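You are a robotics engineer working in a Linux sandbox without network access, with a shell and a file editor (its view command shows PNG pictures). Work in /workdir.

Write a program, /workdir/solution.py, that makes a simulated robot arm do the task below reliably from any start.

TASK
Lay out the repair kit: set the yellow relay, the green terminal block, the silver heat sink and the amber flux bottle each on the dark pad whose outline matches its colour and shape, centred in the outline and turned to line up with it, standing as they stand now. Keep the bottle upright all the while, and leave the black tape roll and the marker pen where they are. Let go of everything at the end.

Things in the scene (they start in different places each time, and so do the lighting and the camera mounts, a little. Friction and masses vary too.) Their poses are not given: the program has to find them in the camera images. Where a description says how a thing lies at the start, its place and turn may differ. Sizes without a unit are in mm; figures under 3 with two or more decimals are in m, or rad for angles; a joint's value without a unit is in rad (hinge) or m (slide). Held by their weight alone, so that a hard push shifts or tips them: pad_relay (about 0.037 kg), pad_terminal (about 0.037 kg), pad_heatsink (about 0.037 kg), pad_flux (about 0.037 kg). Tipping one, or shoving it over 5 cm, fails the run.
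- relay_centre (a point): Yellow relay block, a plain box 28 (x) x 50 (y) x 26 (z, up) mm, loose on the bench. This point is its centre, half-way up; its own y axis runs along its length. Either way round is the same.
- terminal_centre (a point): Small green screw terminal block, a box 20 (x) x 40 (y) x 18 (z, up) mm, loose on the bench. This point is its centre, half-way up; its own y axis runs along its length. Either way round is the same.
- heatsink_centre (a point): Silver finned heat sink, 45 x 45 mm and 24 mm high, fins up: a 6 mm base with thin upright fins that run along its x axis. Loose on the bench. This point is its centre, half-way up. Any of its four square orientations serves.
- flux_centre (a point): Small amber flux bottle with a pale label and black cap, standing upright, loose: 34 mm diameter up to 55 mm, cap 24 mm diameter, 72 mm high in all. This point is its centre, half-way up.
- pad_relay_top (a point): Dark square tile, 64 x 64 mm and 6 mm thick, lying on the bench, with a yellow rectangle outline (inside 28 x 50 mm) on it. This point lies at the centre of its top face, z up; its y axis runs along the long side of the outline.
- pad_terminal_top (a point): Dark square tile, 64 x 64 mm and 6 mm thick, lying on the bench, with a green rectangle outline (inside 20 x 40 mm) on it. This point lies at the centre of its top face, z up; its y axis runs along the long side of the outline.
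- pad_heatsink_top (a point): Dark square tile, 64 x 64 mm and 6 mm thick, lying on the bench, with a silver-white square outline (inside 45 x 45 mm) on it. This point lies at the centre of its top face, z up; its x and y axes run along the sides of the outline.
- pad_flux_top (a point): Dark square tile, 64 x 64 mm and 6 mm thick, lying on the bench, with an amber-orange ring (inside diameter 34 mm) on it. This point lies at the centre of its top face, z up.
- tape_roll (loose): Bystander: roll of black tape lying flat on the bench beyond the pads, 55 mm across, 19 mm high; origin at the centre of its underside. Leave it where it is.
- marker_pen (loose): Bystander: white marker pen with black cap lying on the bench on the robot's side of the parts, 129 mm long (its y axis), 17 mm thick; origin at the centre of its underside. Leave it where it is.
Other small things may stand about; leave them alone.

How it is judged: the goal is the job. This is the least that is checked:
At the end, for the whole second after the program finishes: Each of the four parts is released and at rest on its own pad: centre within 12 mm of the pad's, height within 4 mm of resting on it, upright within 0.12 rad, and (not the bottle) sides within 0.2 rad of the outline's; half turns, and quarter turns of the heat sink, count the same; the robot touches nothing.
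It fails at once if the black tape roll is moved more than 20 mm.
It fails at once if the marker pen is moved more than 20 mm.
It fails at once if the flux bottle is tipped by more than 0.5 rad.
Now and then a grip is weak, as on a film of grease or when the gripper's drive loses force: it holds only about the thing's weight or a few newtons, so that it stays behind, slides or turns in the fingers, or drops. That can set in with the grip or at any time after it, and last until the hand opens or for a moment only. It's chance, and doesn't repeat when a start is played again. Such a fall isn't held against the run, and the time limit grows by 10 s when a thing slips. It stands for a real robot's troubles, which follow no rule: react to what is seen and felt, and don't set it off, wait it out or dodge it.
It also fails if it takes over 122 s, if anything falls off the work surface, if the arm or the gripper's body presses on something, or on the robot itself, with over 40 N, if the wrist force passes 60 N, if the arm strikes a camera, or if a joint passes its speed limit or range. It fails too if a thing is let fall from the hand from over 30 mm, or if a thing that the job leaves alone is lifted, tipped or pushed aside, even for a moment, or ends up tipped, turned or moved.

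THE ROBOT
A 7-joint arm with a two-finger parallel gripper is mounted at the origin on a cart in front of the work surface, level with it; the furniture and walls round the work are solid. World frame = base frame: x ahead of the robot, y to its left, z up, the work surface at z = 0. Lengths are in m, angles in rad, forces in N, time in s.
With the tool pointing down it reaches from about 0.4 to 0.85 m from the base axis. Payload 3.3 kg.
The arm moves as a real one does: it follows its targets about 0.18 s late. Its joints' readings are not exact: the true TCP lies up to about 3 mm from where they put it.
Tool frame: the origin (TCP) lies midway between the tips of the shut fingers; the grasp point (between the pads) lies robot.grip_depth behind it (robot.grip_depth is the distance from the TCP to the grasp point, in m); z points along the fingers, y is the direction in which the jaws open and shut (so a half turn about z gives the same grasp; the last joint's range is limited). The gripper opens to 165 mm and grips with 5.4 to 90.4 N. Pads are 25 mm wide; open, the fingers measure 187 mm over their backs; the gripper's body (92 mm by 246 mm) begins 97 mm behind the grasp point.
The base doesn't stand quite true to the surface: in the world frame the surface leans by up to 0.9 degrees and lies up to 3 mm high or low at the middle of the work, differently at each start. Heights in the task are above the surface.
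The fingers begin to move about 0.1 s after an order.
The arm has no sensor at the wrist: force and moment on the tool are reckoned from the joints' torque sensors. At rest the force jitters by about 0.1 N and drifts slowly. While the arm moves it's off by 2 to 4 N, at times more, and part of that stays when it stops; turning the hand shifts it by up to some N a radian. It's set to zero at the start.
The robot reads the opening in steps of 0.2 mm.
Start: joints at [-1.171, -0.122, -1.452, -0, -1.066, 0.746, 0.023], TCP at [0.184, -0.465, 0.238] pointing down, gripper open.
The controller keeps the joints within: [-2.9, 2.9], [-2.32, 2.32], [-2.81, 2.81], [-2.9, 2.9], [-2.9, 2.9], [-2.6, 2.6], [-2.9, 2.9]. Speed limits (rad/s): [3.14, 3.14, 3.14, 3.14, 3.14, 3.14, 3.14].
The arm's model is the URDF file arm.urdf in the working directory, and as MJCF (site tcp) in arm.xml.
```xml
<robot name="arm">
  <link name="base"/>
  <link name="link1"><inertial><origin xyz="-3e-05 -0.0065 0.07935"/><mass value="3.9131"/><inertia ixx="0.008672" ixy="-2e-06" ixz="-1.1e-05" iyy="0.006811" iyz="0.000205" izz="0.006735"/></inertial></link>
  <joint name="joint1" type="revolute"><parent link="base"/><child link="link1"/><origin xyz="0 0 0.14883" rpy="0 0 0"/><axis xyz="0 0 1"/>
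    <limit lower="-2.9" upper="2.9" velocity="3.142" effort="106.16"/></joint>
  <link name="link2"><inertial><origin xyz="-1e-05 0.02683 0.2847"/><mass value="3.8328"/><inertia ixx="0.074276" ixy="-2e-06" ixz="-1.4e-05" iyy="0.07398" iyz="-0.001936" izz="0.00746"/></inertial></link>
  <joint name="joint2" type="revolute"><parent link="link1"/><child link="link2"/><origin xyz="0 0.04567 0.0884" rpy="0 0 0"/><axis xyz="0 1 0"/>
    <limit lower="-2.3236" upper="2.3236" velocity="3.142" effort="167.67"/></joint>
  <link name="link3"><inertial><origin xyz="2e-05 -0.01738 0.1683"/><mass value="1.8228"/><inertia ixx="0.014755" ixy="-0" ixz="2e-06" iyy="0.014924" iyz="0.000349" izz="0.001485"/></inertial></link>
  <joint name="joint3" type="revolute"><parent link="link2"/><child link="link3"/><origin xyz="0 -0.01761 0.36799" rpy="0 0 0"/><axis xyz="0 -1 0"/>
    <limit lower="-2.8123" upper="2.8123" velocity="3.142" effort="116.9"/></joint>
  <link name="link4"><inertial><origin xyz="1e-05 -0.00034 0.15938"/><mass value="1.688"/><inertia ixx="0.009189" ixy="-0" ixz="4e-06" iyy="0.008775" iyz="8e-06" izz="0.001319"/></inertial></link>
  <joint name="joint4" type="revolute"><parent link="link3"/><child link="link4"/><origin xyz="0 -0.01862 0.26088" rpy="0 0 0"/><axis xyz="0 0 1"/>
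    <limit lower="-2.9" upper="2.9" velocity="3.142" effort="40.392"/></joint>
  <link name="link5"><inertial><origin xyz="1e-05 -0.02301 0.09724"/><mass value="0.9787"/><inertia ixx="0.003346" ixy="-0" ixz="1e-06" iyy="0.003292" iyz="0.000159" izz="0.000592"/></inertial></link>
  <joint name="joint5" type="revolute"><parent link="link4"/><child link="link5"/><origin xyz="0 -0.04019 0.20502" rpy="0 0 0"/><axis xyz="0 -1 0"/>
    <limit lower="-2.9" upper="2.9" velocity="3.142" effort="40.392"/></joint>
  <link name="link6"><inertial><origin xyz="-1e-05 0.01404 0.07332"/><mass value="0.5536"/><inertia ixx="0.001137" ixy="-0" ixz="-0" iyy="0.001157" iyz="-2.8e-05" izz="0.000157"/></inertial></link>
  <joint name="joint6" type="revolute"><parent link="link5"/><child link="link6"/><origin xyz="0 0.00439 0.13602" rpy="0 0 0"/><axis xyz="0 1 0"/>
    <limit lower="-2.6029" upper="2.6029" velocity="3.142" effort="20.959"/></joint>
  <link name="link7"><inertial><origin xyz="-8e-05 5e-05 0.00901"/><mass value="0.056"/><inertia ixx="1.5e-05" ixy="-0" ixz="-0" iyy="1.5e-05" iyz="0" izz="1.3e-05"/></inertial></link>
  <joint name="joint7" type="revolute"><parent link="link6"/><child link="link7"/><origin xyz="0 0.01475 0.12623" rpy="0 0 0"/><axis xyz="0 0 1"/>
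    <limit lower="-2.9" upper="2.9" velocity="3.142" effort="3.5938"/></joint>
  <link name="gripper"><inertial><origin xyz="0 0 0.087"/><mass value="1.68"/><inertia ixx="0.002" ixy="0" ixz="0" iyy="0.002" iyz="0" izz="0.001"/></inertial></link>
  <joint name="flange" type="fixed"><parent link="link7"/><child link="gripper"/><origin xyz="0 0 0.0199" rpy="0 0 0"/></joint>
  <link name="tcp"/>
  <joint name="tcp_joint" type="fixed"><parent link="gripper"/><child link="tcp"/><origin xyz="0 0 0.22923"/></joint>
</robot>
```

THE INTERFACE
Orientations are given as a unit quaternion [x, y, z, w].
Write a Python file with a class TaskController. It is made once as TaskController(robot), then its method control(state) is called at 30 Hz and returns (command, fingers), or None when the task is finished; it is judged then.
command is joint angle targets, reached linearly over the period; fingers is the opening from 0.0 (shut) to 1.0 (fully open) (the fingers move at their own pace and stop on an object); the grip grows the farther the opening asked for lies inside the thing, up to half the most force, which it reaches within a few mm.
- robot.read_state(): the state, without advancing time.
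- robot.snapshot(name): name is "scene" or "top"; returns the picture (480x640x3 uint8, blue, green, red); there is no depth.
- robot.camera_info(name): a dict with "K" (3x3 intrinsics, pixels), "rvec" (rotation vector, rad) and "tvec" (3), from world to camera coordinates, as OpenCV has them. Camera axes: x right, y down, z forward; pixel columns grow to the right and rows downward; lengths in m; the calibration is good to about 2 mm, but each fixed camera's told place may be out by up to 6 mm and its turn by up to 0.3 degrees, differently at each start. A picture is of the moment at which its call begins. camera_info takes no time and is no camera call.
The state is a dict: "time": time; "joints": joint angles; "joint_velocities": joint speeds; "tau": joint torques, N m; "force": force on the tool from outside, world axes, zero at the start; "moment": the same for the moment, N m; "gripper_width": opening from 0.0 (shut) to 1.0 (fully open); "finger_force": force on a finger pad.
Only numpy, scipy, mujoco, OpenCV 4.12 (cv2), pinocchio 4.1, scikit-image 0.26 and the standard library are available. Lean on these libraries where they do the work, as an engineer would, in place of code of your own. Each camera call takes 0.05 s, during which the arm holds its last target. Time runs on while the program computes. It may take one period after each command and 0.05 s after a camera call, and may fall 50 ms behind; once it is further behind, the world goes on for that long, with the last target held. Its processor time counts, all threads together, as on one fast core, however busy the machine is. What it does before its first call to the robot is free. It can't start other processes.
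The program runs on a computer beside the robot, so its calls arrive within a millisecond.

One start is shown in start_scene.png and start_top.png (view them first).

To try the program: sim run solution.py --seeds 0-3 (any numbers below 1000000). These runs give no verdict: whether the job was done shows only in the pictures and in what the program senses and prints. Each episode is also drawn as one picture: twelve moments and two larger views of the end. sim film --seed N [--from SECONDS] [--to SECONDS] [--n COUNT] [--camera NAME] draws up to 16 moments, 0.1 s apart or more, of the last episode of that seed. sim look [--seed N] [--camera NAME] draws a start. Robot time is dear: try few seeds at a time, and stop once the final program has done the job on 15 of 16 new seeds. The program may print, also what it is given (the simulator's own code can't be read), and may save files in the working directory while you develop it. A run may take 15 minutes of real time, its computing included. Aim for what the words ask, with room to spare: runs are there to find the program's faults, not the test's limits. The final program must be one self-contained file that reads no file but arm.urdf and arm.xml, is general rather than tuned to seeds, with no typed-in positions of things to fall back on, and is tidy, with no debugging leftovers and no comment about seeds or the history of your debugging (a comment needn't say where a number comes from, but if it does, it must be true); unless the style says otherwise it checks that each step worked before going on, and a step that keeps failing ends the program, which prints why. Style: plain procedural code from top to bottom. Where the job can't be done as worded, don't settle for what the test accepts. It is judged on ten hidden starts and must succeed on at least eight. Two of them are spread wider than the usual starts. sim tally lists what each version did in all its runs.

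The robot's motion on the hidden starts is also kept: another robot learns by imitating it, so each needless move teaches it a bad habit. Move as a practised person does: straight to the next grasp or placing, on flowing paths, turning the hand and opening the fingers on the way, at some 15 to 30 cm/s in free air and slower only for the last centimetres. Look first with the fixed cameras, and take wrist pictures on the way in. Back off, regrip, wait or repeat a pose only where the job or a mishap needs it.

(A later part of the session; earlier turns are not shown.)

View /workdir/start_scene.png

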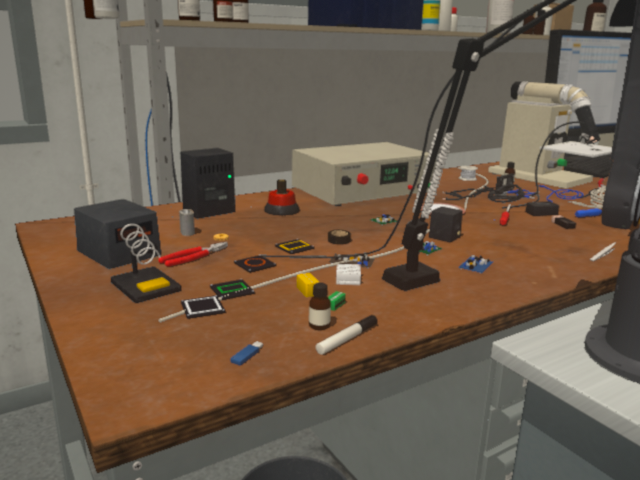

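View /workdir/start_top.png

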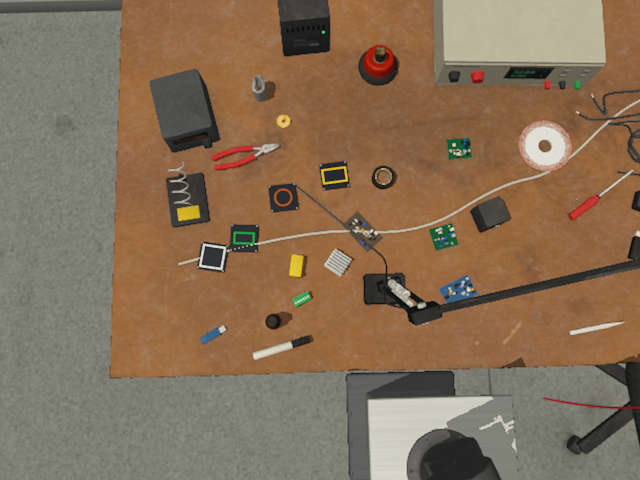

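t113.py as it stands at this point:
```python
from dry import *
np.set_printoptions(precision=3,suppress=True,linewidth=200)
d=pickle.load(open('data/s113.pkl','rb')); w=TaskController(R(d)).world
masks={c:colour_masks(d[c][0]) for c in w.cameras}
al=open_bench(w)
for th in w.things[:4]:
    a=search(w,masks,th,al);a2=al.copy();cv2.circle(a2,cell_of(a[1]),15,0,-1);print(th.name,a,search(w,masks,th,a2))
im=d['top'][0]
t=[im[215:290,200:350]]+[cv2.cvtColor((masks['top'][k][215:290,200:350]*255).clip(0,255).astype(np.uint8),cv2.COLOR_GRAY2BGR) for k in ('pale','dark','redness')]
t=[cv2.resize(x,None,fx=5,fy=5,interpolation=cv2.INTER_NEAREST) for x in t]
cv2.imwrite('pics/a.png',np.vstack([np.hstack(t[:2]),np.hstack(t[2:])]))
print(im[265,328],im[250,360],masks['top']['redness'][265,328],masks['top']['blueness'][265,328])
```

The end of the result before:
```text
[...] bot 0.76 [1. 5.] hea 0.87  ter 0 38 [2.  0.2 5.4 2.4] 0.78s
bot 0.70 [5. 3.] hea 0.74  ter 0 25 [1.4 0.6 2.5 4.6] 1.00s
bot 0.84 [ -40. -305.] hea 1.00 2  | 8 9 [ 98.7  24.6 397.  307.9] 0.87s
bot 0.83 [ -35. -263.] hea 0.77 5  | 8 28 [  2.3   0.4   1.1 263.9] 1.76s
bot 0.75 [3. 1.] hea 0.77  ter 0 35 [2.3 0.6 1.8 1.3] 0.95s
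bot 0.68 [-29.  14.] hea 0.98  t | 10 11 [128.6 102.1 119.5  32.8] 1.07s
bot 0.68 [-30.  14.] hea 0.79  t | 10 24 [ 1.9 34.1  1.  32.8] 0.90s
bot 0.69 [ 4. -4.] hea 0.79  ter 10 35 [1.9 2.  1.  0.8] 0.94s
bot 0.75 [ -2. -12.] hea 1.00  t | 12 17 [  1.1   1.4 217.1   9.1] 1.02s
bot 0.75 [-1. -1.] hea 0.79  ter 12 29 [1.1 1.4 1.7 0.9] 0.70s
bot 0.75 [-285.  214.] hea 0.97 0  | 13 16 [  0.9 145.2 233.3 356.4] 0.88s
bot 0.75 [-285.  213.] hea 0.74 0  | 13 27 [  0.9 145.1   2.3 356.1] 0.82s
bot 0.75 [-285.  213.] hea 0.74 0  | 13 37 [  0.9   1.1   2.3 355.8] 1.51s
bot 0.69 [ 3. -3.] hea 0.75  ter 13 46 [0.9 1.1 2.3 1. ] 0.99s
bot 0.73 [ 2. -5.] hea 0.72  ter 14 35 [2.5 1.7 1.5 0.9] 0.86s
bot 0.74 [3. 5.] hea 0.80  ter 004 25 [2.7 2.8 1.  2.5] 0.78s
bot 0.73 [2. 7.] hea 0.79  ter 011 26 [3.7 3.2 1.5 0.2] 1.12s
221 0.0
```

```bash
cd /workdir && md5sum solution.py && cat > sheet.py <<'P'
import cv2,glob,numpy as np,sys
ims=[]
for s in sys.argv[1:]:
    f=sorted(glob.glob(f'pics/film_*_{s}.png'),key=lambda n:int(n.split('_')[1]))[-1];im=cv2.imread(f)
    a=cv2.resize(im[675+110:675+360,130:430],None,fx=1.6,fy=1.6,interpolation=cv2.INTER_CUBIC)
    b=cv2.resize(im[675+150:675+380,600+130:600+380],(435,400),interpolation=cv2.INTER_CUBIC)
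    cv2.putText(a,str(s),(5,20),0,0.7,(0,255,255),2); ims.append(np.hstack([a,b]))
ims+=[ims[0]*0]*(len(ims)%2)
cv2.imwrite('pics/a.png',np.vstack([np.hstack(ims[i:i+2]) for i in range(0,len(ims),2)]))
P
sim run solution.py --seeds 113-113 | grep -v drawn; sim run solution.py --seeds 200-203 | grep -v drawn; python sheet.py 113 200 201 202 203
```

View /workdir/pics/a.png

```text
4819d437c4f38f0f2e19b2d9377fc354  solution.py
seed 113: ran (26.5 s, 0.77 s of it while the program computed)
  peaks (forces smoothed over 0.04 s; joint_speed as a share of its limit): {'wrist_N': 12.18, 'joint_speed': 0.48}
  printed:
    relay: on its pad, seen 1.6 mm off centre and 0.01 rad out of line
    terminal: on its pad, seen 0.9 mm off centre and 0.01 rad out of line
    heat sink: on its pad, seen 0.9 mm off centre and 0.03 rad out of line
    bottle: on its pad, seen 3.3 mm off centre and 0.00 rad out of line
1 run
seed 200: ran (27.05 s, 0.75 s of it while the program computed)
  peaks (forces smoothed over 0.04 s; joint_speed as a share of its limit): {'wrist_N': 9.53, 'joint_speed': 0.48}
  printed:
    relay: on its pad, seen 0.6 mm off centre and 0.00 rad out of line
    terminal: on its pad, seen 0.9 mm off centre and 0.00 rad out of line
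    heat sink: on its pad, seen 1.7 mm off centre and 0.01 rad out of line
    bottle: on its pad, seen 2.4 mm off centre and 0.00 rad out of line
seed 201: ran (25.28 s, 0.75 s of it while the program computed)
  peaks (forces smoothed over 0.04 s; joint_speed as a share of its limit): {'wrist_N': 9.29, 'joint_speed': 0.6}
  printed:
    relay: on its pad, seen 2.8 mm off centre and 0.02 rad out of line
    terminal: on its pad, seen 1.5 mm off centre and 0.02 rad out of line
    heat sink: on its pad, seen 0.4 mm off centre and 0.01 rad out of line
    bottle: on its pad, seen 1.3 mm off centre and 0.00 rad out of line
seed 202: ran (27.77 s, 0.74 s of it while the program computed)
  peaks (forces smoothed over 0.04 s; joint_speed as a share of its limit): {'wrist_N': 11.88, 'joint_speed': 0.49}
  printed:
    relay: on its pad, seen 1.2 mm off centre and 0.00 rad out of line
    terminal: on its pad, seen 2.5 mm off centre and 0.04 rad out of line
    heat sink: on its pad, seen 3.4 mm off centre and 0.02 rad out of line
    bottle: on its pad, seen 1.2 mm off centre and 0.00 rad out of line
seed 203: ran (32.78 s, 1.05 s of it while the program computed)
  peaks (forces smoothed over 0.04 s; joint_speed as a share of its limit): {'wrist_N': 15.59, 'joint_speed': 0.62}
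  printed:
    6.5 s, bottle: it slipped out of the fingers
    relay: on its pad, seen 2.0 mm off centre and 0.03 rad out of line
    terminal: on its pad, seen 2.9 mm off centre and 0.01 rad out of line
    heat sink: on its pad, seen 1.4 mm off centre and 0.02 rad out of line
    bottle: on its pad, seen 1.2 mm off centre and 0.00 rad out of line
4 run
```

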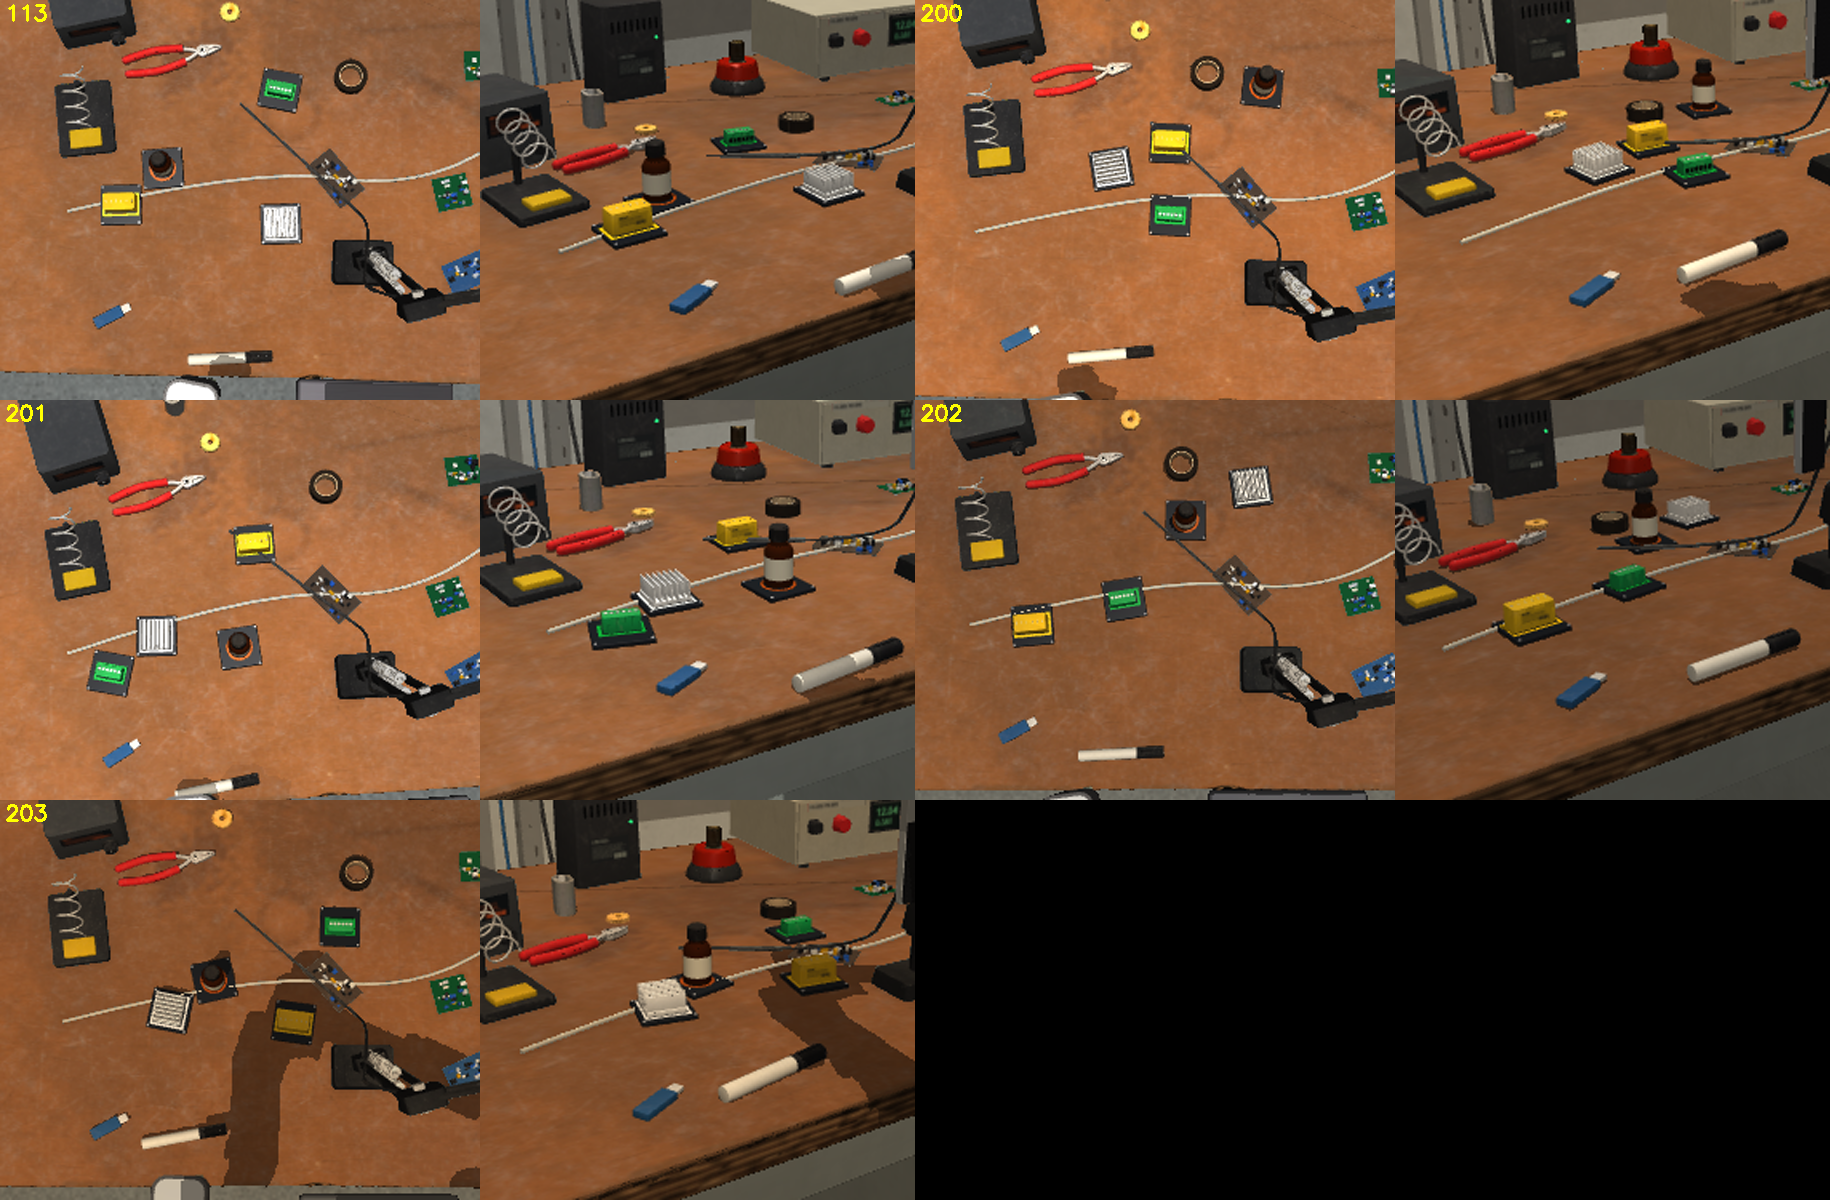

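```bash
cd /workdir && p=$(sim film --seed 203 --from 5.8 --to 7.3 --n 16 --camera scene | sed 's/picture: //') && python - "$p" <<'P'
import cv2,sys,numpy as np
im=cv2.imread(sys.argv[1]);T=[cv2.resize(im[r*225+80:r*225+180,c*300+90:c*300+210],None,fx=3,fy=3,interpolation=cv2.INTER_CUBIC) for r in range(4) for c in range(4)]
cv2.imwrite('pics/b.png',np.vstack([np.hstack(T[i:i+4]) for i in range(0,16,4)]))
P
```

View /workdir/pics/b.png

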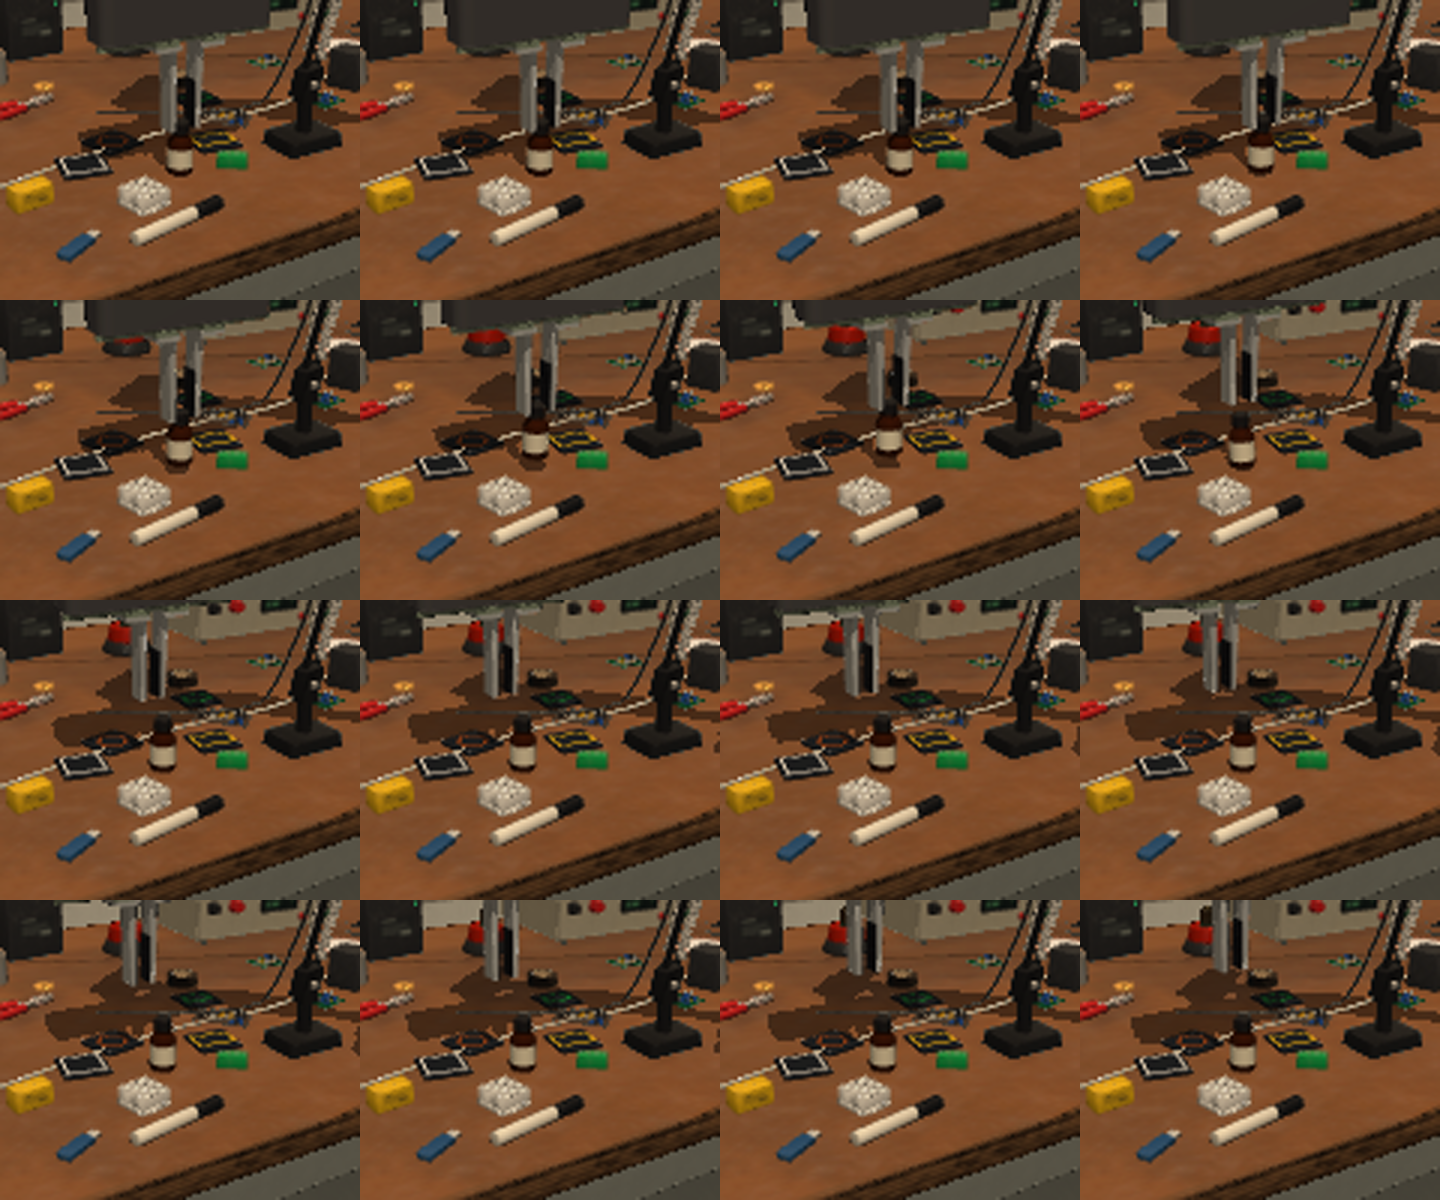

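```bash
cd /workdir && sim run solution.py --seeds 204-209 | grep -v drawn; python sheet.py 204 205 206 207 208 209
```

View /workdir/pics/a.png

```text
seed 204: ran (27.42 s, 0.75 s of it while the program computed)
  peaks (forces smoothed over 0.04 s; joint_speed as a share of its limit): {'wrist_N': 10.07, 'joint_speed': 0.48}
  printed:
    relay: on its pad, seen 1.8 mm off centre and 0.02 rad out of line
    terminal: on its pad, seen 2.3 mm off centre and 0.00 rad out of line
    heat sink: on its pad, seen 1.5 mm off centre and 0.03 rad out of line
    bottle: on its pad, seen 1.8 mm off centre and 0.00 rad out of line
seed 205: ran (26.71 s, 0.68 s of it while the program computed)
  peaks (forces smoothed over 0.04 s; joint_speed as a share of its limit): {'wrist_N': 10.24, 'joint_speed': 0.48}
  printed:
    relay: on its pad, seen 1.1 mm off centre and 0.01 rad out of line
    terminal: on its pad, seen 2.5 mm off centre and 0.04 rad out of line
    heat sink: on its pad, seen 1.2 mm off centre and 0.01 rad out of line
    bottle: on its pad, seen 0.5 mm off centre and 0.00 rad out of line
seed 206: ran (27.43 s, 0.83 s of it while the program computed)
  peaks (forces smoothed over 0.04 s; joint_speed as a share of its limit): {'wrist_N': 8.97, 'joint_speed': 0.52}
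  printed:
    relay: on its pad, seen 2.0 mm off centre and 0.00 rad out of line
    terminal: on its pad, seen 0.8 mm off centre and 0.00 rad out of line
    heat sink: on its pad, seen 1.0 mm off centre and 0.00 rad out of line
    bottle: on its pad, seen 1.5 mm off centre and 0.00 rad out of line
seed 207: ran (26.22 s, 0.72 s of it while the program computed)
  peaks (forces smoothed over 0.04 s; joint_speed as a share of its limit): {'wrist_N': 13.32, 'joint_speed': 0.63}
  printed:
    relay: on its pad, seen 0.3 mm off centre and 0.00 rad out of line
    terminal: on its pad, seen 0.9 mm off centre and 0.01 rad out of line
    heat sink: on its pad, seen 1.6 mm off centre and 0.02 rad out of line
    bottle: on its pad, seen 0.9 mm off centre and 0.00 rad out of line
seed 208: ran (26.57 s, 0.77 s of it while the program computed)
  peaks (forces smoothed over 0.04 s; joint_speed as a share of its limit): {'wrist_N': 12.09, 'joint_speed': 0.48}
  printed:
    relay: on its pad, seen 1.5 mm off centre and 0.01 rad out of line
    terminal: on its pad, seen 1.8 mm off centre and 0.00 rad out of line
    heat sink: on its pad, seen 2.0 mm off centre and 0.00 rad out of line
    bottle: on its pad, seen 0.9 mm off centre and 0.00 rad out of line
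seed 209: ran (32.29 s, 1.12 s of it while the program computed)
  peaks (forces smoothed over 0.04 s; joint_speed as a share of its limit): {'wrist_N': 9.69, 'joint_speed': 0.48}
  printed:
    16.3 s, relay: it slipped out of the fingers
    relay: on its pad, seen 2.9 mm off centre and 0.01 rad out of line
    terminal: on its pad, seen 1.4 mm off centre and 0.02 rad out of line
    heat sink: on its pad, seen 0.1 mm off centre and 0.01 rad out of line
    bottle: on its pad, seen 3.0 mm off centre and 0.00 rad out of line
6 run
```

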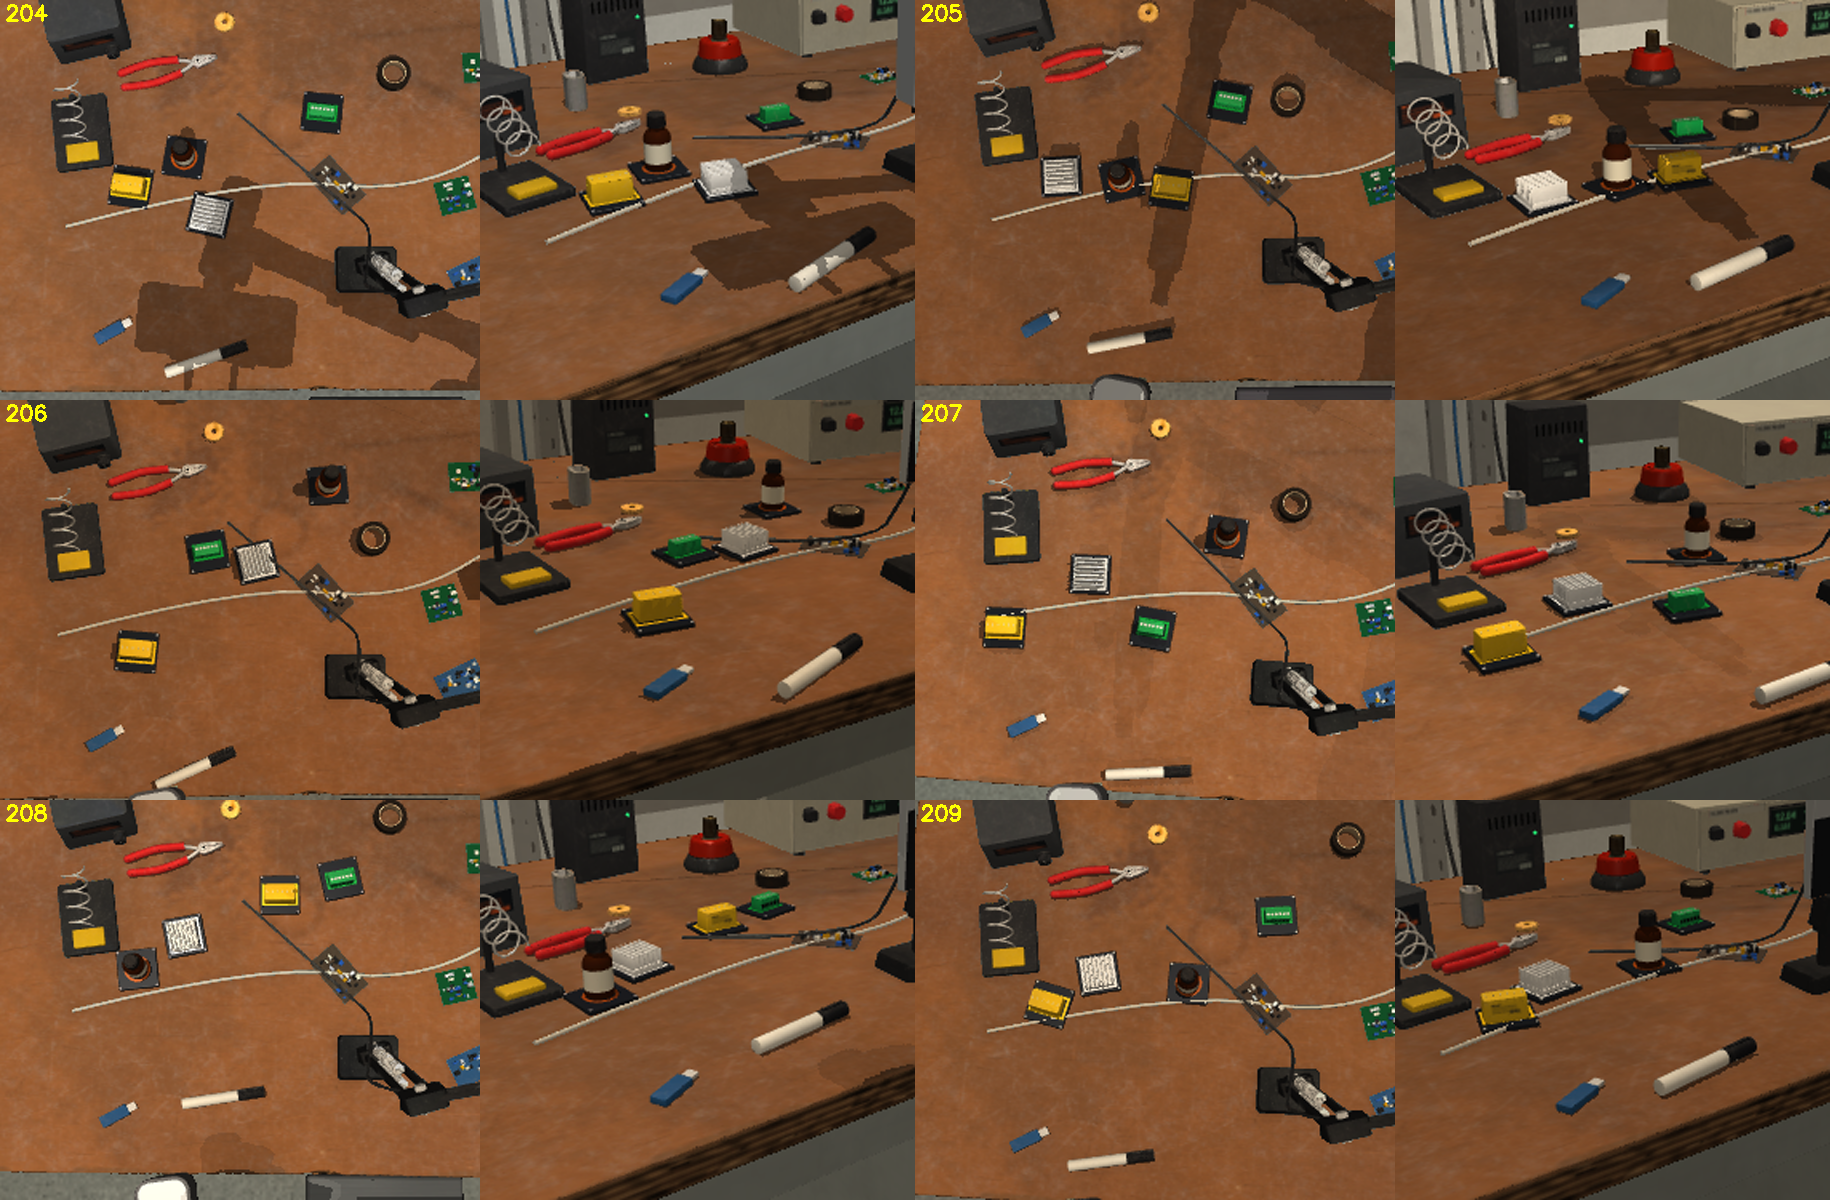

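```bash
cd /workdir && sim run solution.py --seeds 210-215 | grep -v drawn; python sheet.py 210 211 212 213 214 215; sim tally | tail -5; md5sum solution.py
```

View /workdir/pics/a.png

```text
seed 210: ran (27.12 s, 0.76 s of it while the program computed)
  peaks (forces smoothed over 0.04 s; joint_speed as a share of its limit): {'wrist_N': 7.9, 'joint_speed': 0.61}
  printed:
    18.3 s, relay: no touch felt on the pad
    relay: on its pad, seen 1.3 mm off centre and 0.00 rad out of line
    terminal: on its pad, seen 0.6 mm off centre and 0.01 rad out of line
    heat sink: on its pad, seen 2.3 mm off centre and 0.01 rad out of line
    bottle: on its pad, seen 3.6 mm off centre and 0.00 rad out of line
seed 211: ran (25.37 s, 0.64 s of it while the program computed)
  peaks (forces smoothed over 0.04 s; joint_speed as a share of its limit): {'wrist_N': 11.06, 'joint_speed': 0.58}
  printed:
    relay: on its pad, seen 1.1 mm off centre and 0.01 rad out of line
    terminal: on its pad, seen 0.7 mm off centre and 0.01 rad out of line
    heat sink: on its pad, seen 1.3 mm off centre and 0.01 rad out of line
    bottle: on its pad, seen 3.0 mm off centre and 0.00 rad out of line
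seed 212: ran (25.89 s, 0.82 s of it while the program computed)
  peaks (forces smoothed over 0.04 s; joint_speed as a share of its limit): {'wrist_N': 10.03, 'joint_speed': 0.48}
  printed:
    relay: on its pad, seen 1.3 mm off centre and 0.00 rad out of line
    terminal: on its pad, seen 1.8 mm off centre and 0.00 rad out of line
    heat sink: on its pad, seen 0.5 mm off centre and 0.01 rad out of line
    bottle: on its pad, seen 4.1 mm off centre and 0.00 rad out of line
seed 213: ran (27.37 s, 0.64 s of it while the program computed)
  peaks (forces smoothed over 0.04 s; joint_speed as a share of its limit): {'wrist_N': 8.64, 'joint_speed': 0.48}
  printed:
    13.1 s, terminal: no touch felt on the pad
    relay: on its pad, seen 0.3 mm off centre and 0.01 rad out of line
    terminal: on its pad, seen 1.3 mm off centre and 0.02 rad out of line
    heat sink: on its pad, seen 1.2 mm off centre and 0.01 rad out of line
    bottle: on its pad, seen 0.4 mm off centre and 0.00 rad out of line
seed 214: ran (26.32 s, 0.69 s of it while the program computed)
  peaks (forces smoothed over 0.04 s; joint_speed as a share of its limit): {'wrist_N': 8.68, 'joint_speed': 0.55}
  printed:
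    relay: on its pad, seen 0.4 mm off centre and 0.01 rad out of line
    terminal: on its pad, seen 1.7 mm off centre and 0.01 rad out of line
    heat sink: on its pad, seen 1.6 mm off centre and 0.01 rad out of line
    bottle: on its pad, seen 0.9 mm off centre and 0.00 rad out of line
seed 215: ran (26.72 s, 0.82 s of it while the program computed)
  peaks (forces smoothed over 0.04 s; joint_speed as a share of its limit): {'wrist_N': 9.27, 'joint_speed': 0.48}
  printed:
    relay: on its pad, seen 3.5 mm off centre and 0.01 rad out of line
    terminal: on its pad, seen 3.6 mm off centre and 0.01 rad out of line
    heat sink: on its pad, seen 4.4 mm off centre and 0.03 rad out of line
    bottle: on its pad, seen 2.7 mm off centre and 0.00 rad out of line
6 run
version 7, dev.py: 2 runs, on seeds 13-14; peak wrist force 13 N, highest fall 0 mm, largest shift of a thing to be left alone 0 mm
version 8, dev.py: 1 runs, on seeds 14; peak wrist force 9 N, highest fall 0 mm, largest shift of a thing to be left alone 0 mm
version 9, solution.py: 16 runs, on seeds 100-115; peak wrist force 14 N, highest fall 0 mm, largest shift of a thing to be left alone 0 mm
version 10, dev.py: 2 runs, on seeds 104,111; peak wrist force 14 N, highest fall 0 mm, largest shift of a thing to be left alone 0 mm
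version 11, solution.py as it stands: 17 runs, on seeds 113,200-215; peak wrist force 16 N, highest fall 6 mm, largest shift of a thing to be left alone 0 mm
4819d437c4f38f0f2e19b2d9377fc354  solution.py
```

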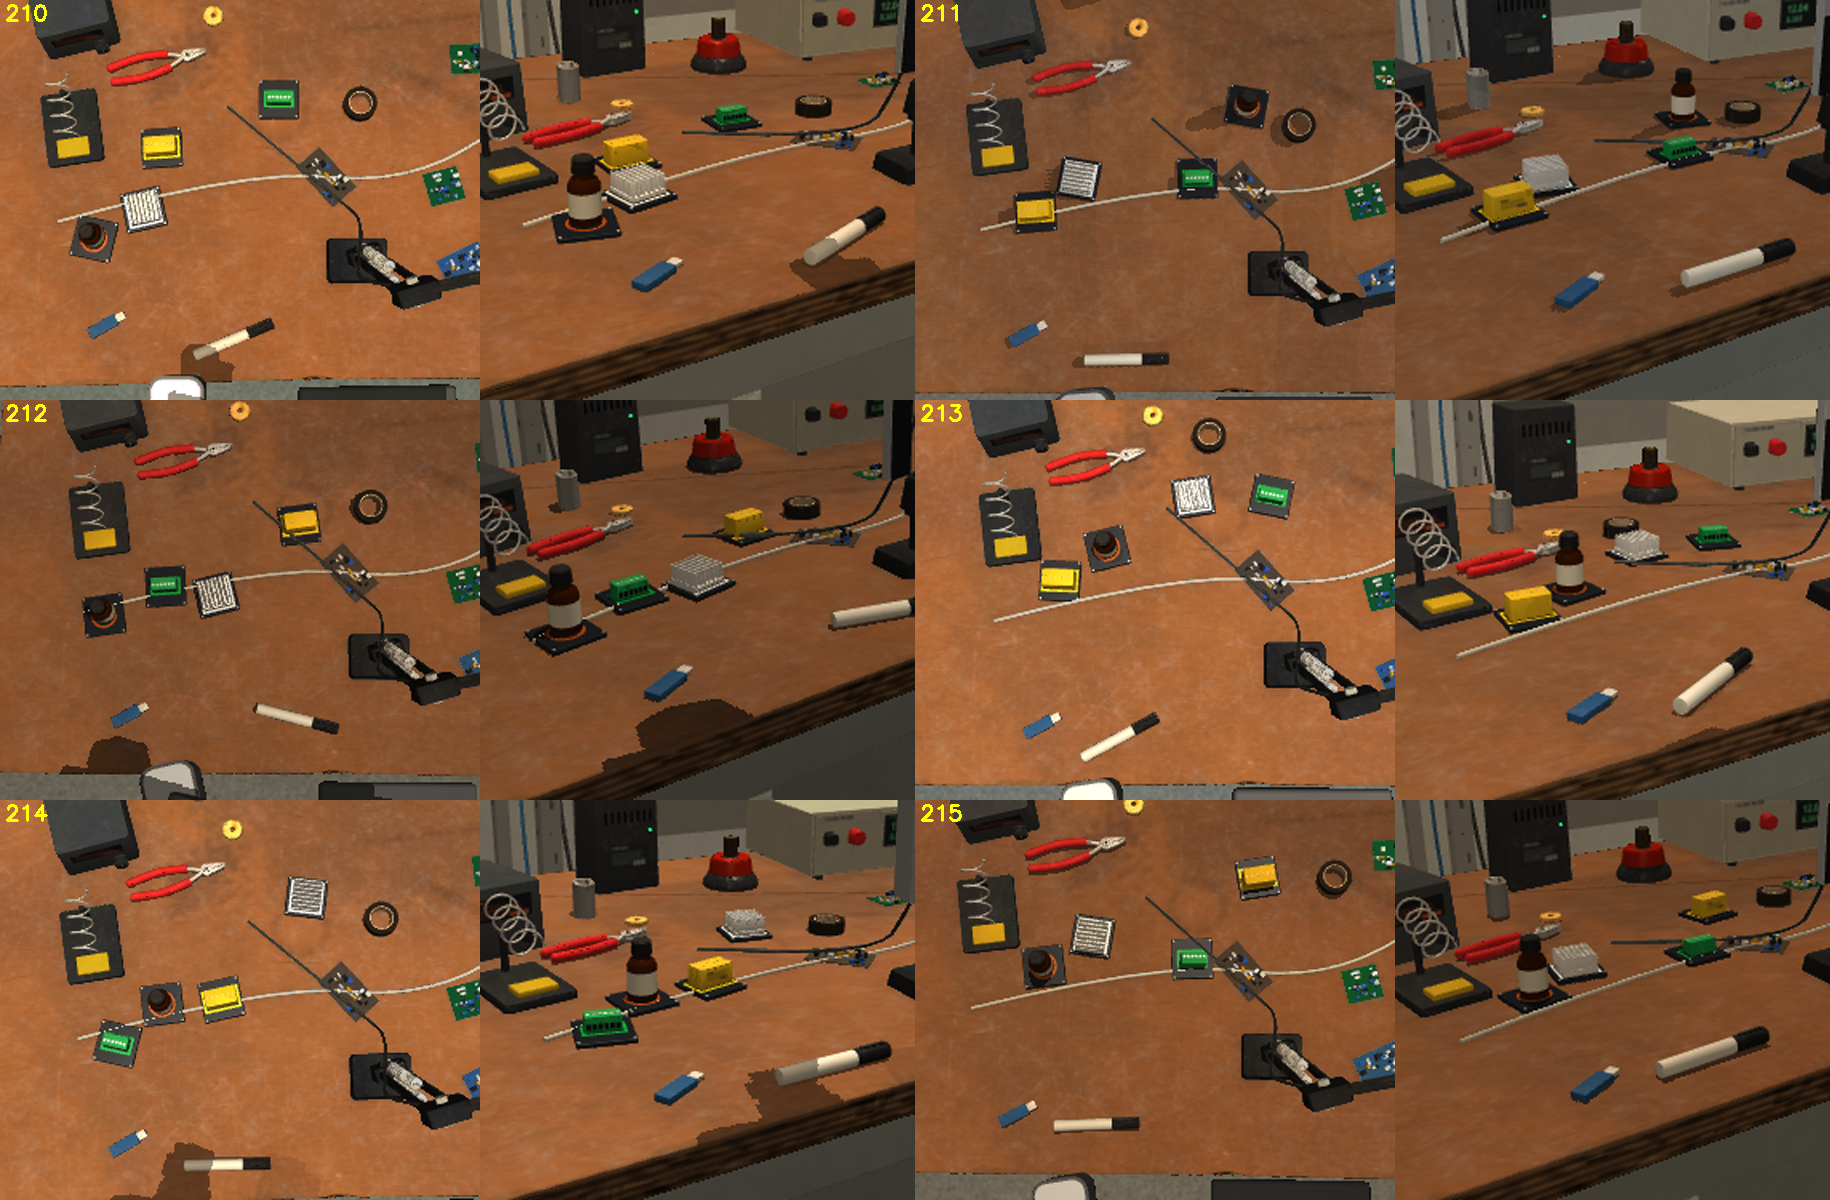

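```bash
cd /workdir && grep -niE 'seed|debug|todo|pickle|open\(' solution.py; python - <<'P'
import ast,re
s=open('solution.py').read();t=ast.parse(s)
names={n.id for x in t.body if isinstance(x,ast.Assign) for g in x.targets for n in ast.walk(g) if isinstance(n,ast.Name)}|{x.name for x in t.body if isinstance(x,ast.FunctionDef)}
print('unused:',[n for n in names if len(re.findall(r'\b'+n+r'\b',s))<2], 'longest line',max(map(len,s.splitlines())))
P
md5sum solution.py
```

```text
unused: [] longest line 120
4819d437c4f38f0f2e19b2d9377fc354  solution.py
```

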